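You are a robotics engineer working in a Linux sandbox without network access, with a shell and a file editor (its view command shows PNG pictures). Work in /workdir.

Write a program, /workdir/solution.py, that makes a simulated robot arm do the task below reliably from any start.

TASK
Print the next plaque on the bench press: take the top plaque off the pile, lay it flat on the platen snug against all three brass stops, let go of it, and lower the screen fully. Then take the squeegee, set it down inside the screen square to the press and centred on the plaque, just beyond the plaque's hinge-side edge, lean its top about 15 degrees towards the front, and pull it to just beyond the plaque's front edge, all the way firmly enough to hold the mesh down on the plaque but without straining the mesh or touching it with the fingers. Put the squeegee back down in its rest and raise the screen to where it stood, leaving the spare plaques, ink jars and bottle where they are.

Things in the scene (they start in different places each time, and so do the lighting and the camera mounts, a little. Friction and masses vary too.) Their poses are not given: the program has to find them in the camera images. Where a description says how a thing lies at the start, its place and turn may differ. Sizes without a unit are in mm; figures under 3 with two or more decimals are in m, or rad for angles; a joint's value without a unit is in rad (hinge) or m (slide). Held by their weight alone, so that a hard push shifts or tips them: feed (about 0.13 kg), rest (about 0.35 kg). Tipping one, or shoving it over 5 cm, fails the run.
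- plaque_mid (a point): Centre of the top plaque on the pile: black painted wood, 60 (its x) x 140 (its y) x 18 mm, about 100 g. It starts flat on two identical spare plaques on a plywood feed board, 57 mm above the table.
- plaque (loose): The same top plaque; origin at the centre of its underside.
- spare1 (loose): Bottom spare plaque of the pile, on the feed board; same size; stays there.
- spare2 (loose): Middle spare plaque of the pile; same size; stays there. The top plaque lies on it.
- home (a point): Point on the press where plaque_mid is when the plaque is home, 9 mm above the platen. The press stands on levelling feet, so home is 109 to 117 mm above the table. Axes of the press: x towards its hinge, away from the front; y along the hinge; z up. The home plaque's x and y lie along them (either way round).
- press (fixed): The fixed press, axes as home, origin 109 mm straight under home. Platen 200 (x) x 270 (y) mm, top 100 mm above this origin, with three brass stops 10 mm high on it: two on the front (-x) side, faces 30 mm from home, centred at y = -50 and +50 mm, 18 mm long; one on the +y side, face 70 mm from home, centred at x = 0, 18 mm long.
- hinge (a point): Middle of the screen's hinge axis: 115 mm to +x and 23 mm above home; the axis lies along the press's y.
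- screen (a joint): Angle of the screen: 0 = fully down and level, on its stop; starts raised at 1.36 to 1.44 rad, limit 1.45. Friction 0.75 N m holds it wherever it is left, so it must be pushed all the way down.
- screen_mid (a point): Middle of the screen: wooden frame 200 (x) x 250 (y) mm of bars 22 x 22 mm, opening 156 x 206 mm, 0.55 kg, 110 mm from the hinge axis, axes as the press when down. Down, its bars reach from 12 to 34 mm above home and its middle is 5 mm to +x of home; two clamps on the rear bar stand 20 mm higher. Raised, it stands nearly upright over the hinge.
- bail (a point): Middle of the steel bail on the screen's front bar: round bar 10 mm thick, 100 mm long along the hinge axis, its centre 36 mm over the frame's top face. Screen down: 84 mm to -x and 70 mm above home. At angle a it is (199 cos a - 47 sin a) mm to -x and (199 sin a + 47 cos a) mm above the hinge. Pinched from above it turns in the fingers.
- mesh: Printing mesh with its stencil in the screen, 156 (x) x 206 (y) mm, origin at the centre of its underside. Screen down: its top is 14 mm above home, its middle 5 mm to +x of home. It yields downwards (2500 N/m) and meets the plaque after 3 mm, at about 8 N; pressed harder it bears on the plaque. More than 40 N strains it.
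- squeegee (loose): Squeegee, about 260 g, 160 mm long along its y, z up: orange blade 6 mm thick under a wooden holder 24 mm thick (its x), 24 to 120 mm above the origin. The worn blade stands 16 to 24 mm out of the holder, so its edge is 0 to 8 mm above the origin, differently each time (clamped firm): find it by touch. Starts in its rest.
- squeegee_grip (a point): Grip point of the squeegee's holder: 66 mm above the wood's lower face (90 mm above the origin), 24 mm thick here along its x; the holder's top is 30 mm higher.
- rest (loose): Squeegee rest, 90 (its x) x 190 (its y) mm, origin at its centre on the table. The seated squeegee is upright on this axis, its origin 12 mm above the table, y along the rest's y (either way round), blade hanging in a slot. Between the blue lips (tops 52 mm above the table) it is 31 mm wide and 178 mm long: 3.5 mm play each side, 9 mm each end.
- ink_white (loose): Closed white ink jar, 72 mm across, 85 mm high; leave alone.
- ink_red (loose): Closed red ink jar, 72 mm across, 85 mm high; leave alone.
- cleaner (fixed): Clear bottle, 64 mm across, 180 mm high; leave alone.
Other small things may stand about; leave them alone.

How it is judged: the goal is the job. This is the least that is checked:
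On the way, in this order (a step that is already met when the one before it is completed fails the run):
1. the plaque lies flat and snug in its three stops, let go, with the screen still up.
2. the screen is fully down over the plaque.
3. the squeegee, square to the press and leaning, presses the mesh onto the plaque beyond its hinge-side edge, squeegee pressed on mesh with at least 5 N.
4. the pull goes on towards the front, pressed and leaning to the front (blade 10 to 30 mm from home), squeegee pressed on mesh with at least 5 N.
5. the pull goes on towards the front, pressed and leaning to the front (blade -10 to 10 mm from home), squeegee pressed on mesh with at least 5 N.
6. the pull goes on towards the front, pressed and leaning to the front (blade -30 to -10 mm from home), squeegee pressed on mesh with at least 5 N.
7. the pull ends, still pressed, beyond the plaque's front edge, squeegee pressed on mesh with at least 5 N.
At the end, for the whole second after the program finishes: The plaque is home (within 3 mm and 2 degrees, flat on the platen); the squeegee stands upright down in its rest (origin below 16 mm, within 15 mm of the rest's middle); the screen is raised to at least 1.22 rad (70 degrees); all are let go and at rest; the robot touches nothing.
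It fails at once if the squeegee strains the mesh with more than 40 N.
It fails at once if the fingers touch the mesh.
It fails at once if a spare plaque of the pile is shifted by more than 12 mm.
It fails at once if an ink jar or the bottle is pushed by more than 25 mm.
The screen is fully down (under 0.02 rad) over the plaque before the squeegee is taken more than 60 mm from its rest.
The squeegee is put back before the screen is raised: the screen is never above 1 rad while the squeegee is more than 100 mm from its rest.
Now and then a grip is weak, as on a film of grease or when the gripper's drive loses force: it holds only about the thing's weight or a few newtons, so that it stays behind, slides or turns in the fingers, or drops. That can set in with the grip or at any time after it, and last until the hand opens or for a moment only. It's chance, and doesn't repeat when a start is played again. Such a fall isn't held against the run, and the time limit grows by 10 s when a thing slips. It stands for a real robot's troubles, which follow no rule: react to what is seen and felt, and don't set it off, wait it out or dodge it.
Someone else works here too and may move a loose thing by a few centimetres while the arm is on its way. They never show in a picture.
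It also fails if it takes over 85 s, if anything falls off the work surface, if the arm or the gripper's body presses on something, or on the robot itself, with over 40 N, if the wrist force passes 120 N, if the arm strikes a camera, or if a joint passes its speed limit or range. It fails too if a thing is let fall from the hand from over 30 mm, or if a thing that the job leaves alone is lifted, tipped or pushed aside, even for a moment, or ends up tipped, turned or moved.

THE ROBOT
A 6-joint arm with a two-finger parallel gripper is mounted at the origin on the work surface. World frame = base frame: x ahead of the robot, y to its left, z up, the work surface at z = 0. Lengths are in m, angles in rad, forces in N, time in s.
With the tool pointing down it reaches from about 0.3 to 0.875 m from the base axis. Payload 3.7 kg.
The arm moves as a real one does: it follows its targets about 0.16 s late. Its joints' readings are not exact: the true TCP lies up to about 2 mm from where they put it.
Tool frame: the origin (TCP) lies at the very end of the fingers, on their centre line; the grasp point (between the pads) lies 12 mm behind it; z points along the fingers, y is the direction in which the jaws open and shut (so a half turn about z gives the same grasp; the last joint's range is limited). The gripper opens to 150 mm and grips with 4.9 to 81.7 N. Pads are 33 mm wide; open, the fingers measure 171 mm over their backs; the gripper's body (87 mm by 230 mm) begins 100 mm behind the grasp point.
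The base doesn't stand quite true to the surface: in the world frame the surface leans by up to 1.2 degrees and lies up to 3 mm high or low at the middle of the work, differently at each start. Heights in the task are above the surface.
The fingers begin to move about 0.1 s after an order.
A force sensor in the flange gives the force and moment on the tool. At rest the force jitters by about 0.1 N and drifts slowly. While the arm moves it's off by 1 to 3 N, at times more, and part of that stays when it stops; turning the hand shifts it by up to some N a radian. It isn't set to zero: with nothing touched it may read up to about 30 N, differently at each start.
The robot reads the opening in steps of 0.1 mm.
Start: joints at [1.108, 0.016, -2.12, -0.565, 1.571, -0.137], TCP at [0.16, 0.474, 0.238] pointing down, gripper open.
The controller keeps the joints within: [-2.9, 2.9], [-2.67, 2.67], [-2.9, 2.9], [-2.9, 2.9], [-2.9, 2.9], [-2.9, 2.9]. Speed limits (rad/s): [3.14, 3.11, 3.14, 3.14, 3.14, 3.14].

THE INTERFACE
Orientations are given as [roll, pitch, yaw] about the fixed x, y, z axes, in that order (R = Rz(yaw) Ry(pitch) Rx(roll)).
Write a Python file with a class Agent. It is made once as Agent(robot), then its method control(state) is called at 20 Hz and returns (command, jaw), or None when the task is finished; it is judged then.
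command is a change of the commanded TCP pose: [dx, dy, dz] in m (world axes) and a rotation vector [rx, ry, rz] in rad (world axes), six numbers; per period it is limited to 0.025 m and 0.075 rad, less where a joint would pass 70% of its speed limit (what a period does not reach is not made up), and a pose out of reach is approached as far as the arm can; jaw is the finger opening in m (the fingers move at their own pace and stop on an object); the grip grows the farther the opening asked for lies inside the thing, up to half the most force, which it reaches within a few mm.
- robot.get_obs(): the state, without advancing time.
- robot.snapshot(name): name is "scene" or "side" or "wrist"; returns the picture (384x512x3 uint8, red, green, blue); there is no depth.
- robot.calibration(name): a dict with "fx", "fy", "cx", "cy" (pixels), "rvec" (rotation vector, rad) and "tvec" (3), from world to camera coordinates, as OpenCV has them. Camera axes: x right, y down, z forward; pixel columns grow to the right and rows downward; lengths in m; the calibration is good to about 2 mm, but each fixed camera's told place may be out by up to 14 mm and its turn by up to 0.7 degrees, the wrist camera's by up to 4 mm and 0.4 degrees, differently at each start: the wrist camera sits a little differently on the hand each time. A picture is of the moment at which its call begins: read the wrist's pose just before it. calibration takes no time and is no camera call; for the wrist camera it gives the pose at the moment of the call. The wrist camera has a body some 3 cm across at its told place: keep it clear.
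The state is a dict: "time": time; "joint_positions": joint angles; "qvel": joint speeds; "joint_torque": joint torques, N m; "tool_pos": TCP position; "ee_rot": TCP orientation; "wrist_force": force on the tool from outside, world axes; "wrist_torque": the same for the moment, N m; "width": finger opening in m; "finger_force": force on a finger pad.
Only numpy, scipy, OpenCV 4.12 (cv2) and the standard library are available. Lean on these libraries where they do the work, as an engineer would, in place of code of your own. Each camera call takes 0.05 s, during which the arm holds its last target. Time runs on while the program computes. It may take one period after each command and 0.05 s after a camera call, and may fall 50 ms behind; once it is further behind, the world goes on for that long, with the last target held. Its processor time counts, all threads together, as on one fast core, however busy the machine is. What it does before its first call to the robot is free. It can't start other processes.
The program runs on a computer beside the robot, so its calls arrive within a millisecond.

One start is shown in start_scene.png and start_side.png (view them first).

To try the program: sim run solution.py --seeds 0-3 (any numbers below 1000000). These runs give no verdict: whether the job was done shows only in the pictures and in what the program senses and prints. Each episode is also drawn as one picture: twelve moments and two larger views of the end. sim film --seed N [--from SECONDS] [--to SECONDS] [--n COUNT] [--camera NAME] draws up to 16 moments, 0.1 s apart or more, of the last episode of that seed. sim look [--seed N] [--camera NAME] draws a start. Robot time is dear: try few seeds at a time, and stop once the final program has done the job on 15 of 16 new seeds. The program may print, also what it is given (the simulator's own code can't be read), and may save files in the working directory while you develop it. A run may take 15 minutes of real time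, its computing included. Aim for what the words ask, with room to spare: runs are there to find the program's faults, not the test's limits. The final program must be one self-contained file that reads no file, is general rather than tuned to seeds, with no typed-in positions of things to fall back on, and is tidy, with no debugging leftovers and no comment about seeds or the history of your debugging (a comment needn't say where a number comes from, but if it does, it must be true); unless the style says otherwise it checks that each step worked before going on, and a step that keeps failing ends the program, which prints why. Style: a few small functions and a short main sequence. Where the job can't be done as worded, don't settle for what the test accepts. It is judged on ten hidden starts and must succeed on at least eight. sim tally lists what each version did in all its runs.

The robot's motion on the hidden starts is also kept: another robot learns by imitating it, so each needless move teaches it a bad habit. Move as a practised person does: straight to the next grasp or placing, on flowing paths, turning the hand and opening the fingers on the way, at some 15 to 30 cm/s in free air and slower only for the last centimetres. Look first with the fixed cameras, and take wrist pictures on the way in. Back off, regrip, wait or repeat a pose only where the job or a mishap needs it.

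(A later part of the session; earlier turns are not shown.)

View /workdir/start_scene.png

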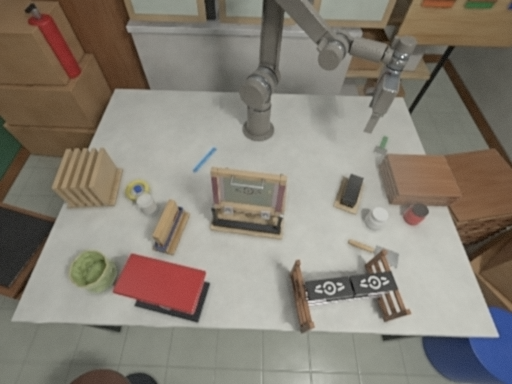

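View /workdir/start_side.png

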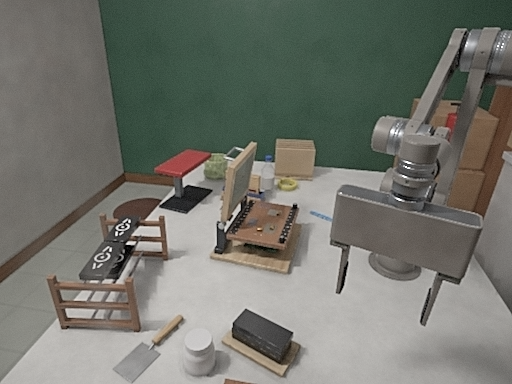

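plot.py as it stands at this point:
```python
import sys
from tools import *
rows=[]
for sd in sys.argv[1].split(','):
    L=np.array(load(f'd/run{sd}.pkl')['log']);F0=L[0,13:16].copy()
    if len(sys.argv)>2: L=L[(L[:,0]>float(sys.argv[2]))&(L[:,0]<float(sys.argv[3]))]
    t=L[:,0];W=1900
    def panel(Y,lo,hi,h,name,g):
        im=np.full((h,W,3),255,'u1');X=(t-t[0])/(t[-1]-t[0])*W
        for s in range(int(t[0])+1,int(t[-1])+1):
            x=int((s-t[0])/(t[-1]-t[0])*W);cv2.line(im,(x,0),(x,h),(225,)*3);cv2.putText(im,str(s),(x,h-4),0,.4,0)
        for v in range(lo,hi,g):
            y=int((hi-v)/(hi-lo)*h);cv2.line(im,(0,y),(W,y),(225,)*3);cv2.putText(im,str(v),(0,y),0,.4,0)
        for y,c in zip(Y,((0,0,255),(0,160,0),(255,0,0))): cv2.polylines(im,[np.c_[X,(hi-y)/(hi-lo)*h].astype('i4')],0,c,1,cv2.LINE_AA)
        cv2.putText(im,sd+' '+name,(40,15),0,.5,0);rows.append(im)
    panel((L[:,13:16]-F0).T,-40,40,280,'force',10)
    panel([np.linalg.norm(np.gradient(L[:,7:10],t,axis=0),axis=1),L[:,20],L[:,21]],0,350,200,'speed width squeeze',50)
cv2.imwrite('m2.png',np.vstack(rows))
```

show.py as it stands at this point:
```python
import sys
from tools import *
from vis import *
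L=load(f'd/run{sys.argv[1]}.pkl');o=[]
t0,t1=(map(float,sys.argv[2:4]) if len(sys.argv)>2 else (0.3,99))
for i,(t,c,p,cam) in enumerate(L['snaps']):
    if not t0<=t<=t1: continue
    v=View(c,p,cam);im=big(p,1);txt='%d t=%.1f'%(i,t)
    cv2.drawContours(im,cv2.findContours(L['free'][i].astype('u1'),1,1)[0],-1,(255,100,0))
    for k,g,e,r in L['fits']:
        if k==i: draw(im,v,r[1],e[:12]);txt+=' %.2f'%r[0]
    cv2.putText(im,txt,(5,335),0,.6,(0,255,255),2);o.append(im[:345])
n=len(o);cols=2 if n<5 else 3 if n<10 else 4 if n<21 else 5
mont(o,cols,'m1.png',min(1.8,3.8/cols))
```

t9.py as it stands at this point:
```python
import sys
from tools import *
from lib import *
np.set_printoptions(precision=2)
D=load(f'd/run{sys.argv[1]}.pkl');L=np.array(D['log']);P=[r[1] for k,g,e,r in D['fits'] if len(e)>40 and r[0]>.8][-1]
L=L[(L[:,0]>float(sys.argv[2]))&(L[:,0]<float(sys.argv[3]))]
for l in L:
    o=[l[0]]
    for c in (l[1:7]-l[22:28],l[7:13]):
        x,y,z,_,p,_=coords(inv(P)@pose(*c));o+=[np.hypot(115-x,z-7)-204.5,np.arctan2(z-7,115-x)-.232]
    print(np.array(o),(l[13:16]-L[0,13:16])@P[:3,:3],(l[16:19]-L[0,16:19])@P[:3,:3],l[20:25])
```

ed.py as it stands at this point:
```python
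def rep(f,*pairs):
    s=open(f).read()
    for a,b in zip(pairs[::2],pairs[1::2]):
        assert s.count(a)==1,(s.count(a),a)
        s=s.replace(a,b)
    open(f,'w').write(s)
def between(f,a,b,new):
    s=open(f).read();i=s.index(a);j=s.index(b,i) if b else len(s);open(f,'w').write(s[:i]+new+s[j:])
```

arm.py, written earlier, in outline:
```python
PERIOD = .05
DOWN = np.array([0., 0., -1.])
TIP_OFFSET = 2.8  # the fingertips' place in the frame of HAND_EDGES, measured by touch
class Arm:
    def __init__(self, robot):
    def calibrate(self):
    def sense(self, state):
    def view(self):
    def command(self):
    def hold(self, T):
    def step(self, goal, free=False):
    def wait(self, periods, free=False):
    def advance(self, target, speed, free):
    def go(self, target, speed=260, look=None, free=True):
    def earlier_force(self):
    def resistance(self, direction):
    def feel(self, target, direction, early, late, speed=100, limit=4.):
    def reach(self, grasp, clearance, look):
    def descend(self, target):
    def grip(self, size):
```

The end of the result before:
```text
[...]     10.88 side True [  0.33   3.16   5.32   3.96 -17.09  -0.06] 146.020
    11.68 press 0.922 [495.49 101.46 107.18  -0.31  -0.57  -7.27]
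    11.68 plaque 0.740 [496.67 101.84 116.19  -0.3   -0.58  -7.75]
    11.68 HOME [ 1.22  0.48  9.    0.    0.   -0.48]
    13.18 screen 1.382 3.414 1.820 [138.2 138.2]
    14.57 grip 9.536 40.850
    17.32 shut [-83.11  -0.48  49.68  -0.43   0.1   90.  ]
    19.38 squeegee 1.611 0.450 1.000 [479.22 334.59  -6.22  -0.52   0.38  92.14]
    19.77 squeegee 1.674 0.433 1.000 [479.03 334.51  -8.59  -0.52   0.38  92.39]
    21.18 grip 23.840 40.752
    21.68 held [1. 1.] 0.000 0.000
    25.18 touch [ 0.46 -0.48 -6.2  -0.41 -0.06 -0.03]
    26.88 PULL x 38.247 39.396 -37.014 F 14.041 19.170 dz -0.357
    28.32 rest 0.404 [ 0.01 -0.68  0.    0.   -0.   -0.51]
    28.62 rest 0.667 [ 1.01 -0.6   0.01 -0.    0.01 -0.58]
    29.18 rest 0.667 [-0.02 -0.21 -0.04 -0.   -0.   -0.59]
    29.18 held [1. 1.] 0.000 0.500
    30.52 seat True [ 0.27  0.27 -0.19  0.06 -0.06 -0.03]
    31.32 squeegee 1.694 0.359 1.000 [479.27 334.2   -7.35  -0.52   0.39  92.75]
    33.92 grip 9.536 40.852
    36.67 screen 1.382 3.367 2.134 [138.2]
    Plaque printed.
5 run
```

```bash
cd /workdir; python3 plot.py 8,9,11; python3 show.py 11 2 12; grep ' at ' o.txt; python3 t9.py 11 33.3 35.6
```

View /workdir/m2.png

View /workdir/m1.png

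```text
    3.29 at [ 0.63  0.95  0.29  0.07  0.04 -0.1 ]
    12.69 at [-0.42  0.28  1.62 -0.08  0.01 -0.09]
    32.19 at [-0.5  -0.42  1.69 -0.12  0.03 -0.11]
    2.95 at [ 0.55  1.15  0.18  0.18 -0.02  0.04]
    12.75 at [-0.27  0.27  1.35 -0.11  0.02 -0.11]
    31.45 at [-0.87 -0.36  1.8  -0.1   0.06 -0.08]
    5.00 at [ 0.73  0.64  0.08  0.1  -0.14  0.03]
    14.50 at [ 0.28 -0.2   1.26  0.11  0.02  0.16]
    34.80 at [-0.69  0.29  1.75  0.11  0.    0.1 ]
    3.10 at [0.59 0.85 0.89 0.03 0.06 0.01]
    12.85 at [ 0.26  0.33  2.02 -0.09 -0.03 -0.15]
    34.10 at [-0.04 -0.39  1.98 -0.1  -0.04 -0.16]
    4.83 at [ 0.37  0.51  0.23  0.05 -0.08 -0.08]
    14.22 at [-0.57 -0.46  1.65  0.08  0.04  0.08]
    33.58 at [-0.48  0.35  1.57  0.12  0.05  0.15]
[33.35 11.29  0.17 12.29  0.24] [0. 0. 0.] [0. 0. 0.] [32.04  0.   -0.86 -0.59  2.66]
[33.4   9.83  0.15 13.1   0.23] [ 0.83  0.26 -0.69] [-0.   -0.01  0.  ] [32.04  0.   -0.86 -0.59  2.66]
[33.45  8.62  0.14 12.97  0.21] [ 0.14 -0.29 -1.33] [-0.01 -0.02 -0.01] [32.04  0.   -0.86 -0.59  2.66]
[33.5   7.64  0.12 12.16  0.19] [ 0.85 -0.45 -0.84] [-0.04 -0.02 -0.01] [32.04  0.   -1.01 -0.37  2.3 ]
[33.55  6.55  0.11 11.06  0.17] [ 0.86 -1.62 -0.61] [-0.07 -0.03 -0.01] [32.04  0.   -1.12 -0.19  1.97]
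[33.6   5.5   0.09  9.93  0.16] [ 0.83 -2.79 -0.85] [-0.08 -0.03  0.  ] [32.04  0.   -1.17 -0.05  1.7 ]
[33.65  4.5   0.08  8.79  0.14] [ 0.7  -1.9  -0.97] [-0.07 -0.03  0.01] [32.04  0.   -1.19  0.05  1.46]
[33.7   3.54  0.06  7.63  0.13] [ 0.38 -1.37 -1.68] [-0.09 -0.04 -0.  ] [32.04  0.   -1.21  0.11  1.24]
[33.75  2.62  0.05  6.49  0.11] [ 0.71 -1.41 -1.56] [-0.08 -0.04 -0.01] [32.04  0.   -1.24  0.14  1.06]
[33.8   1.79  0.04  5.4   0.1 ] [ 1.26 -2.02 -1.53] [-0.09 -0.04 -0.01] [32.04  0.   -1.26  0.16  0.93]
[33.85  1.14  0.02  4.35  0.08] [ 1.3  -1.89  0.17] [-0.09 -0.05  0.  ] [32.04  0.   -1.28  0.15  0.84]
[33.9   0.64  0.01  3.38  0.06] [ 1.64 -1.39 -0.91] [-0.08 -0.05  0.01] [32.04  0.   -1.3   0.14  0.79]
[33.95  0.29  0.01  2.52  0.05] [ 1.05 -1.31 -0.45] [-0.08 -0.05 -0.  ] [32.04  0.   -1.3   0.12  0.8 ]
[34.    0.07  0.    1.84  0.03] [ 1.37 -1.39 -0.91] [-0.08 -0.04 -0.  ] [32.04  0.   -1.27  0.1   0.87]
[34.05 -0.03 -0.    1.28  0.02] [ 1.1  -2.2  -1.29] [-0.09 -0.05 -0.  ] [32.04  0.   -1.22  0.08  1.  ]
[34.1  -0.03 -0.    0.82  0.01] [ 0.71 -2.5  -0.69] [-0.08 -0.06 -0.01] [32.04  0.   -1.22  0.08  1.  ]
[34.15 -0.03 -0.    0.51  0.  ] [ 0.78 -2.02 -1.24] [-0.09 -0.04 -0.  ] [32.04  0.   -1.22  0.08  1.  ]
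[34.2  -0.03 -0.    0.3  -0.  ] [ 1.02 -1.47 -1.4 ] [-0.1  -0.05  0.  ] [32.04  0.   -1.22  0.08  1.  ]
[34.25 -0.03 -0.    0.14 -0.01] [ 0.41 -1.43 -0.83] [-0.08 -0.06  0.  ] [28.16  0.   -1.22  0.08  1.  ]
[34.3  -0.03 -0.    0.01 -0.01] [ 0.79 -1.35 -1.  ] [-0.09 -0.06  0.  ] [21.01  0.   -1.22  0.08  1.  ]
[34.35 -0.03 -0.   -0.12 -0.01] [ 0.61 -1.44 -0.8 ] [-0.07 -0.05 -0.01] [12.81  0.   -1.22  0.08  1.  ]
[34.4  -0.03 -0.   -0.88 -0.  ] [-2.66 -2.45 -1.8 ] [-0.42  1.26  0.04] [ 9.54 40.79 -1.22  0.08  1.  ]
[34.45 -0.02 -0.   -0.82 -0.01] [ 5.92 -0.89 -2.36] [ 0.07 -1.15  0.04] [ 9.54 40.85 -1.22  0.08  1.  ]
[34.5   0.    0.01 -0.83 -0.01] [ 5.81 -0.49 -1.87] [ 0.08 -1.15  0.04] [ 9.54 40.85 -1.22  0.08  1.  ]
[34.55  0.01  0.02 -0.83 -0.01] [ 6.34 -0.86 -2.22] [ 0.08 -1.19  0.04] [ 9.54 40.85 -1.22  0.08  1.  ]
[34.6  -0.01  0.04 -0.83 -0.01] [ 6.23 -0.91 -2.27] [ 0.11 -1.26  0.04] [ 9.54 40.85 -1.22  0.08  1.  ]
[34.65 -0.14  0.07 -0.77 -0.  ] [ 18.46   2.41 -13.26] [ 0.87 -4.    0.05] [ 9.54 40.85 -1.22  0.08  1.  ]
[34.7  -0.19  0.11 -0.75  0.  ] [ 19.09   1.6  -14.86] [ 0.61 -4.37  0.03] [ 9.54 40.85 -1.22  0.08  1.  ]
[34.75 -0.08  0.15 -0.74  0.01] [ 19.88   1.51 -15.89] [ 0.58 -4.32  0.02] [ 9.54 40.85 -1.22  0.08  1.  ]
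[34.8   0.01  0.2  -0.74  0.03] [ 21.21   1.93 -16.95] [ 0.63 -4.2   0.01] [ 9.54 40.85 -1.22  0.08  1.  ]
[34.85  0.12  0.24 -0.82  0.06] [ 20.83   2.46 -16.15] [ 0.81 -4.24 -0.01] [ 9.54 40.86 -1.22  0.08  1.  ]
[34.9   0.24  0.29 -0.91  0.09] [ 16.52   1.22 -17.46] [ 0.61 -3.14 -0.02] [ 9.54 40.86 -1.22  0.08  1.  ]
[34.95  0.51  0.33 -1.05  0.13] [ 14.82   1.18 -16.63] [ 0.41 -2.71 -0.03] [ 9.54 40.83 -1.22  0.08  1.  ]
[35.    0.77  0.38 -1.13  0.17] [ 15.81   0.95 -19.28] [ 0.44 -2.85 -0.04] [ 9.54 40.85 -1.22  0.08  1.  ]
[35.05  1.08  0.42 -1.23  0.22] [ 11.82   0.79 -15.17] [ 0.18 -2.05 -0.05] [ 9.54 40.83 -1.22  0.08  1.  ]
[35.1   1.34  0.47 -1.35  0.26] [ 21.04   1.44 -19.43] [ 0.48 -4.19 -0.03] [ 9.54 40.83 -1.22  0.08  1.  ]
[35.15  1.49  0.51 -1.51  0.31] [ 26.66   3.46 -29.22] [ 0.89 -6.   -0.02] [ 9.54 40.78 -1.22  0.08  1.  ]
[35.2   1.54  0.55 -1.7   0.35] [ 34.73   5.51 -35.68] [ 1.35 -7.83  0.03] [ 9.54 40.72 -1.22  0.08  1.  ]
[35.25  1.38  0.6  -1.85  0.4 ] [ 53.42  11.04 -51.91] [  2.41 -11.93   0.06] [ 9.54 40.85 -1.22  0.08  1.  ]
[35.3   1.14  0.64 -2.02  0.44] [ 62.35  12.29 -61.1 ] [  3.26 -13.8    0.09] [ 9.54 40.85 -1.22  0.08  1.  ]
[35.35  0.87  0.69 -2.2   0.48] [ 56.84  11.5  -62.78] [  3.19 -12.55   0.08] [ 9.54 40.85 -1.22  0.08  1.  ]
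[35.4   0.83  0.73 -2.38  0.52] [ 39.57   8.85 -52.5 ] [ 2.46 -8.85  0.06] [ 9.54 40.85 -1.22  0.08  1.  ]
[35.45  1.14  0.78 -2.48  0.55] [ 15.1    2.93 -31.37] [ 1.04 -3.26 -0.02] [ 9.54 40.85 -1.22  0.08  1.  ]
[35.5   1.65  0.82 -2.44  0.6 ] [  3.97  -0.75 -19.28] [-0.06 -0.71 -0.06] [ 9.54 40.85 -1.22  0.08  1.  ]
[35.55  2.41  0.86 -2.37  0.64] [  0.48  -1.79 -15.07] [-0.38  0.2  -0.06] [ 9.54 40.85 -1.22  0.08  1.  ]
```

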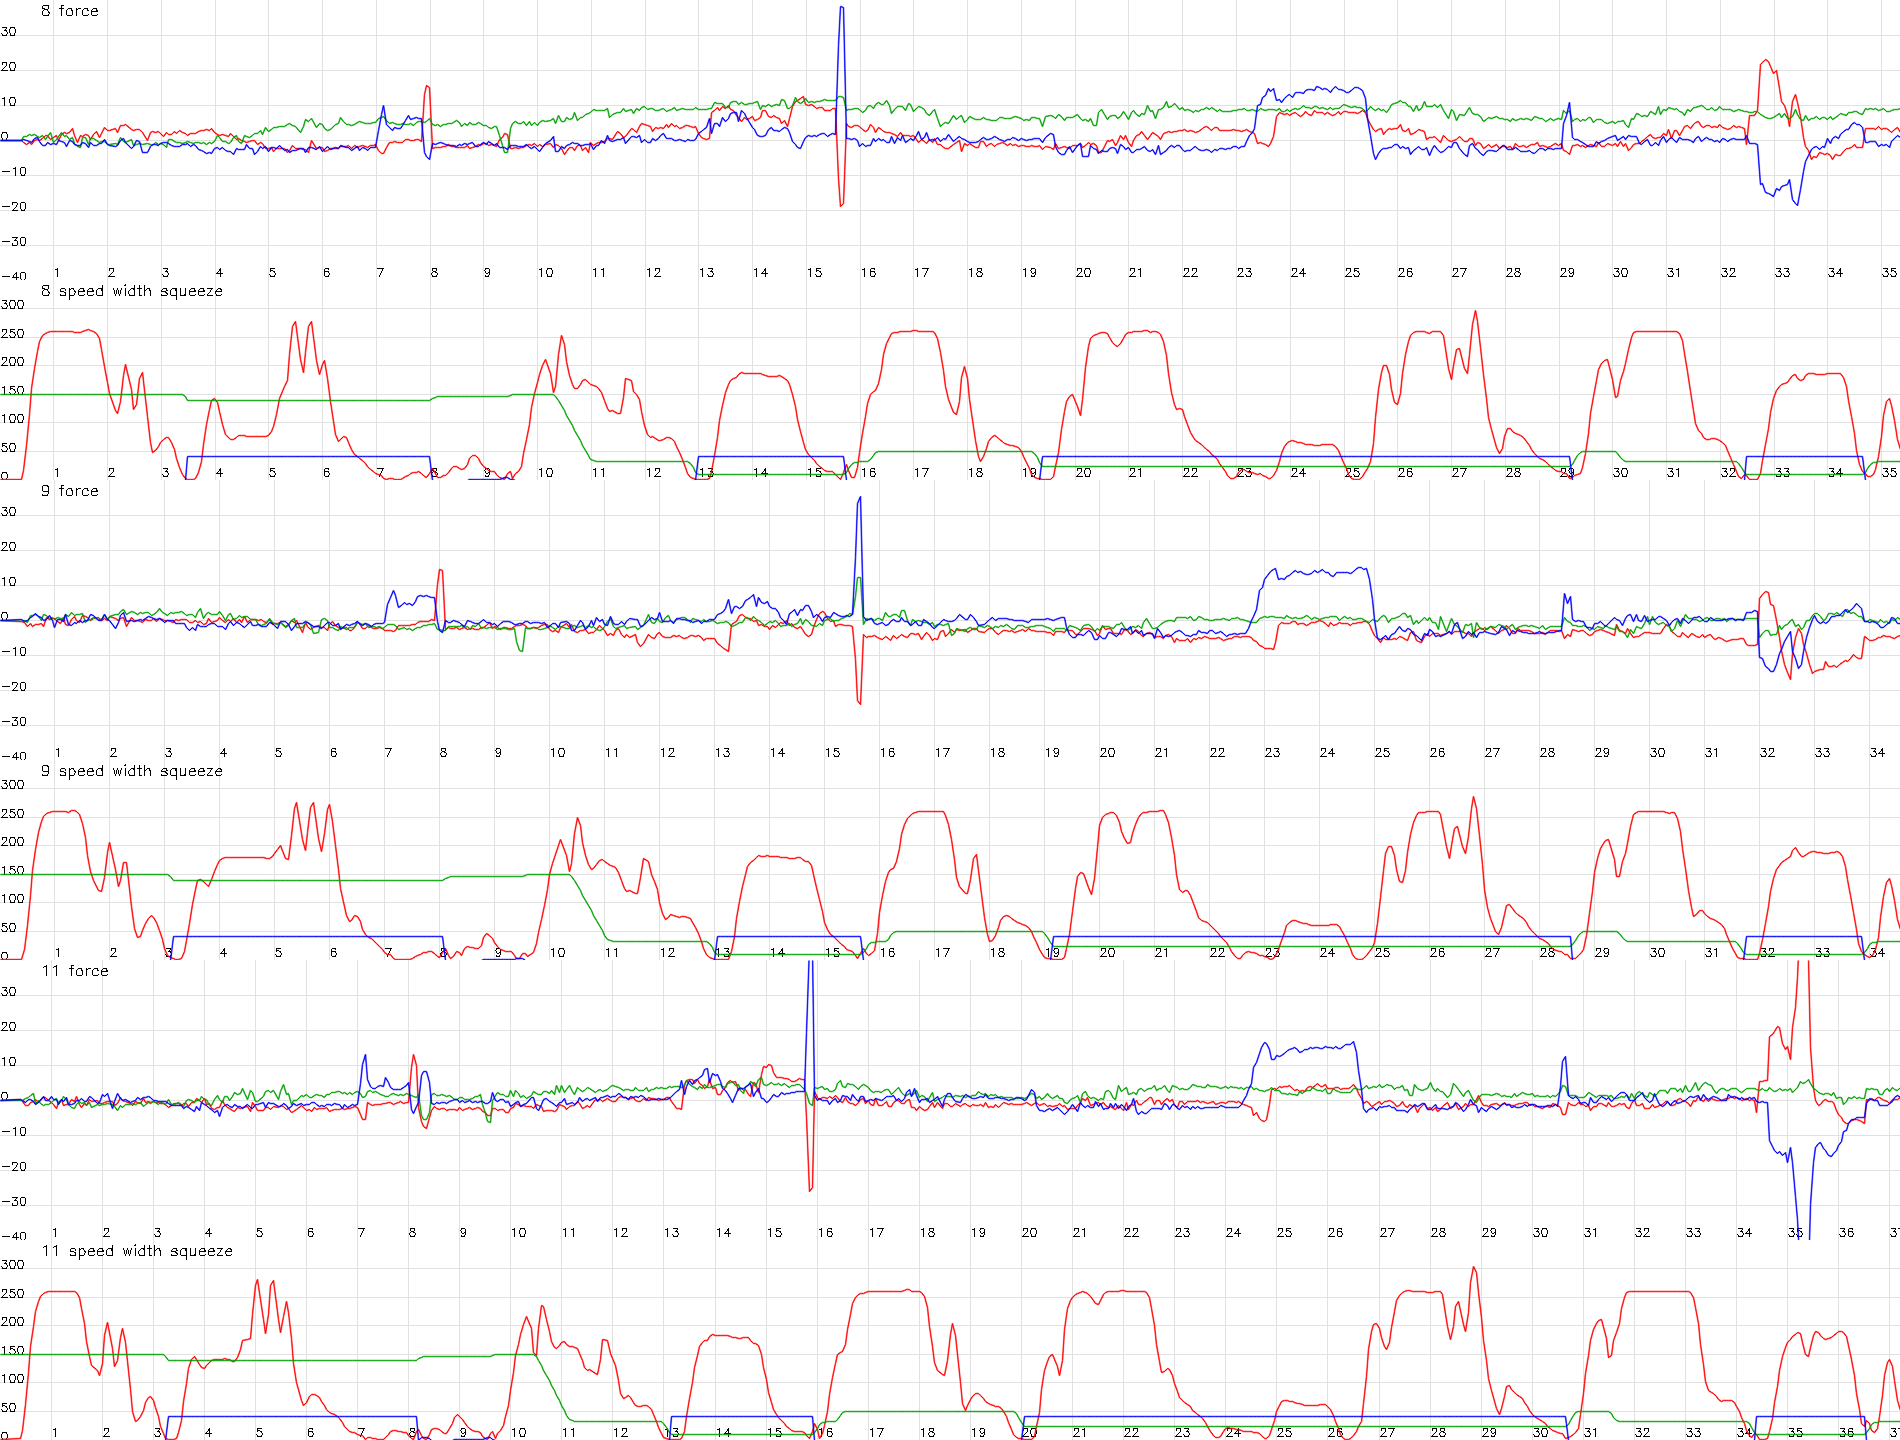

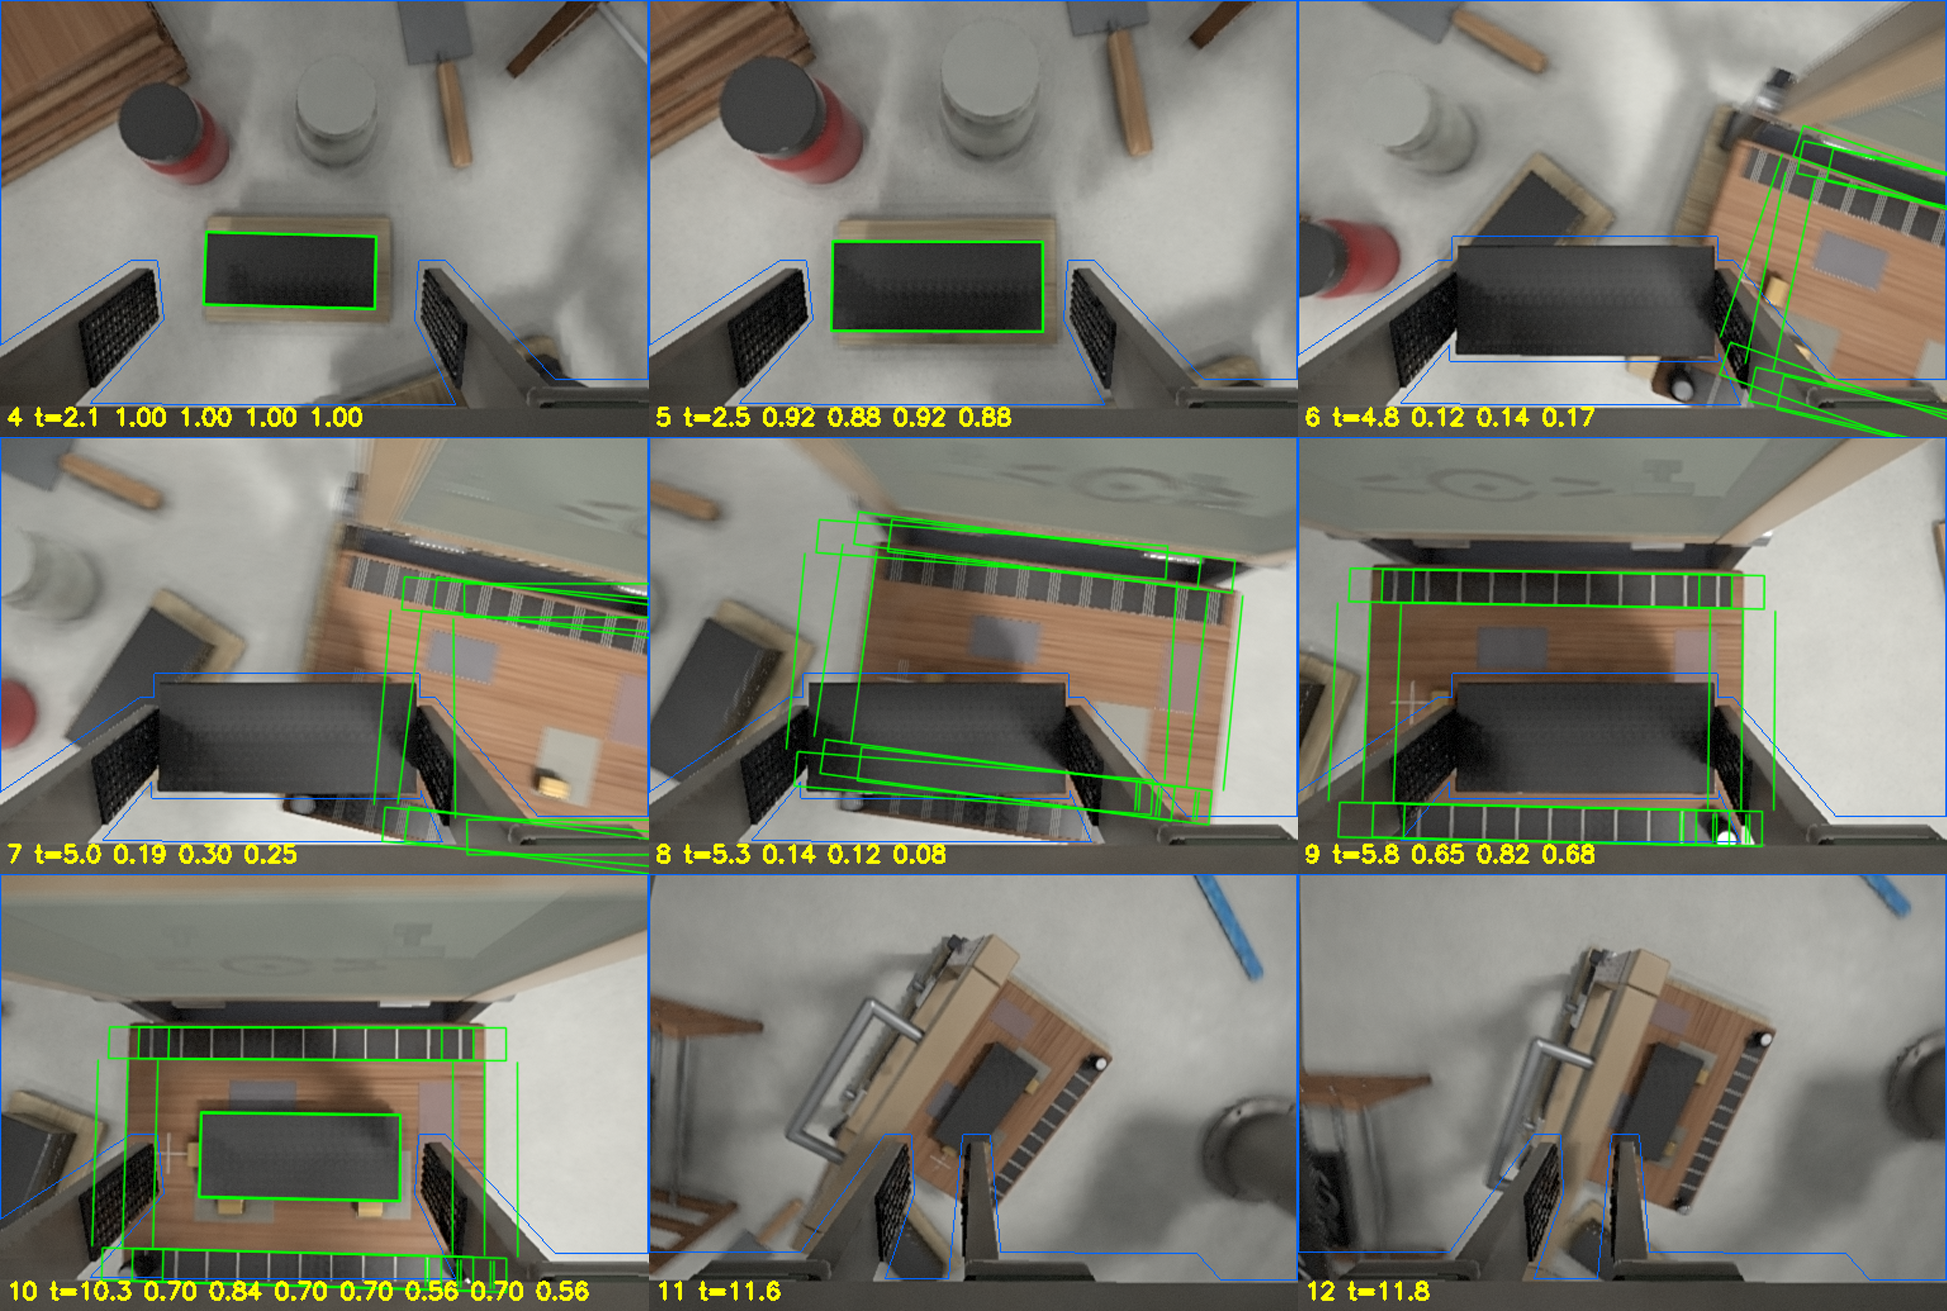

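```bash
cd /workdir; python3 - <<'E'
from ed import *
between('x1_.py','    pf=lambda',None,'''    for rot,ff,gain,bias in [(r,f,g,b) for r,f,g in((0,2,.008),(.4,2,.008)) for b in (-2,2)]+[(.4,2,.015,2)]:
        yield from move_screen(arm, bench, True)
        pf=lambda a:np.interp(a,[0,.15,.6,1.35],[0,0,rot,0])
        P=lambda a:at_bail(bench,a)@pose(z=16,yaw=-bench.turn)@pose(pitch=pf(a))@pose(z=-16,yaw=bench.turn)
        yield from arm.wait(6,True);yield from arm.go(above(P(0),35)); yield from arm.descend(P(0)); zero=arm.earlier_force(); yield from arm.grip(10)
        F,last=[],0
        for a in np.r_[np.arange(0,.7,.033),np.linspace(.73,1.38,15),[1.38]*8]:
            radial = (bench.press @ screen_pose(max(a-.2,0)))[:3, :3] @ (-.973, 0, .23)
            f=(arm.forces[-1]-zero)@radial;F.append(f);arm.trim[:3]+=(gain*f+ff*(a-last)+(bias/8 if .2<a<.47 else 0))*radial;last=a
            yield from arm.step(P(a))
        print(rot,gain,bias,np.round(F[::2]).astype(int));bench.angle=1.38
        yield from arm.release(32); yield from arm.go(above(arm.goal,45),200,free=False); yield from arm.wait(12,True)
''')
E
cat vis.py arm.py task.py devtail.py x1_.py > x1.py; sim run x1.py --seeds 10-11 | grep -v -e grip -e ' at ' -e d/r_
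```

```text
seed 10: ran (51.95 s, 0.15 s of it while the program computed)
  peaks (forces smoothed over 0.04 s; joint_speed as a share of its limit): {'wrist_N': 58.39, 'joint_speed': 0.45}
  printed:
    0 0.008 -2 [ -3  -3 -10 -17 -18 -10   2  20  40  57  47  28  20  18  17  16  14  13  11  11  12  12  12]
    0 0.008 2 [ -3  -3 -10 -18 -18 -14 -15 -14 -14 -10   2  14  19  19  19  17  13  13  10  11  13  12  13]
    0.4 0.008 -2 [ -2  -2  -9 -17 -20 -12  -2  15  30  34  30  25  24  26  14  14  14  15  15  14  14  13  12]
    0.4 0.008 2 [ -2  -2 -10 -17 -20 -20 -15 -16 -13 -10  -5   5  12  18  11  13  13  15  15  16  16  11  11]
    0.4 0.015 2 [ -2  -2  -9 -16 -18 -15  -9  -6  -1   0   3  10  16  16   7  11  11  12  11  12  12  12  12]
seed 11: ran (53.23 s, 0.13 s of it while the program computed)
  peaks (forces smoothed over 0.04 s; joint_speed as a share of its limit): {'wrist_N': 71.83, 'joint_speed': 0.44}
  printed:
    0 0.008 -2 [ 36  36 -14 -16 -15  -8   5  19  42  63  69  47  20  16  18  17  17  16  13  13  12  13  11]
    0 0.008 2 [ 36  36 -14 -15 -15 -11 -11 -12 -14  -5  -1  22  31  28  25  22  18  17  14  15  15  14  14]
    0.4 0.008 -2 [ 36  36 -13 -16 -16 -11   2  16  27  32  30  29  30  33  18  32  19  19  18  13  15  12  13]
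    0.4 0.008 2 [ 36  36 -13 -16 -18 -15 -12 -16 -17 -15 -12   2  13  25  16  32  20  20  20  16  15  14  13]
    0.4 0.015 2 [ 36  35 -15 -21 -21 -18 -11  -9  -6  -6   0   9  19  20  12  25  11  15  14  13  13  13  11]
seed 10 drawn, picture: /workdir/pics/film_62_10.png
seed 11 drawn, picture: /workdir/pics/film_62_11.png
2 run
```

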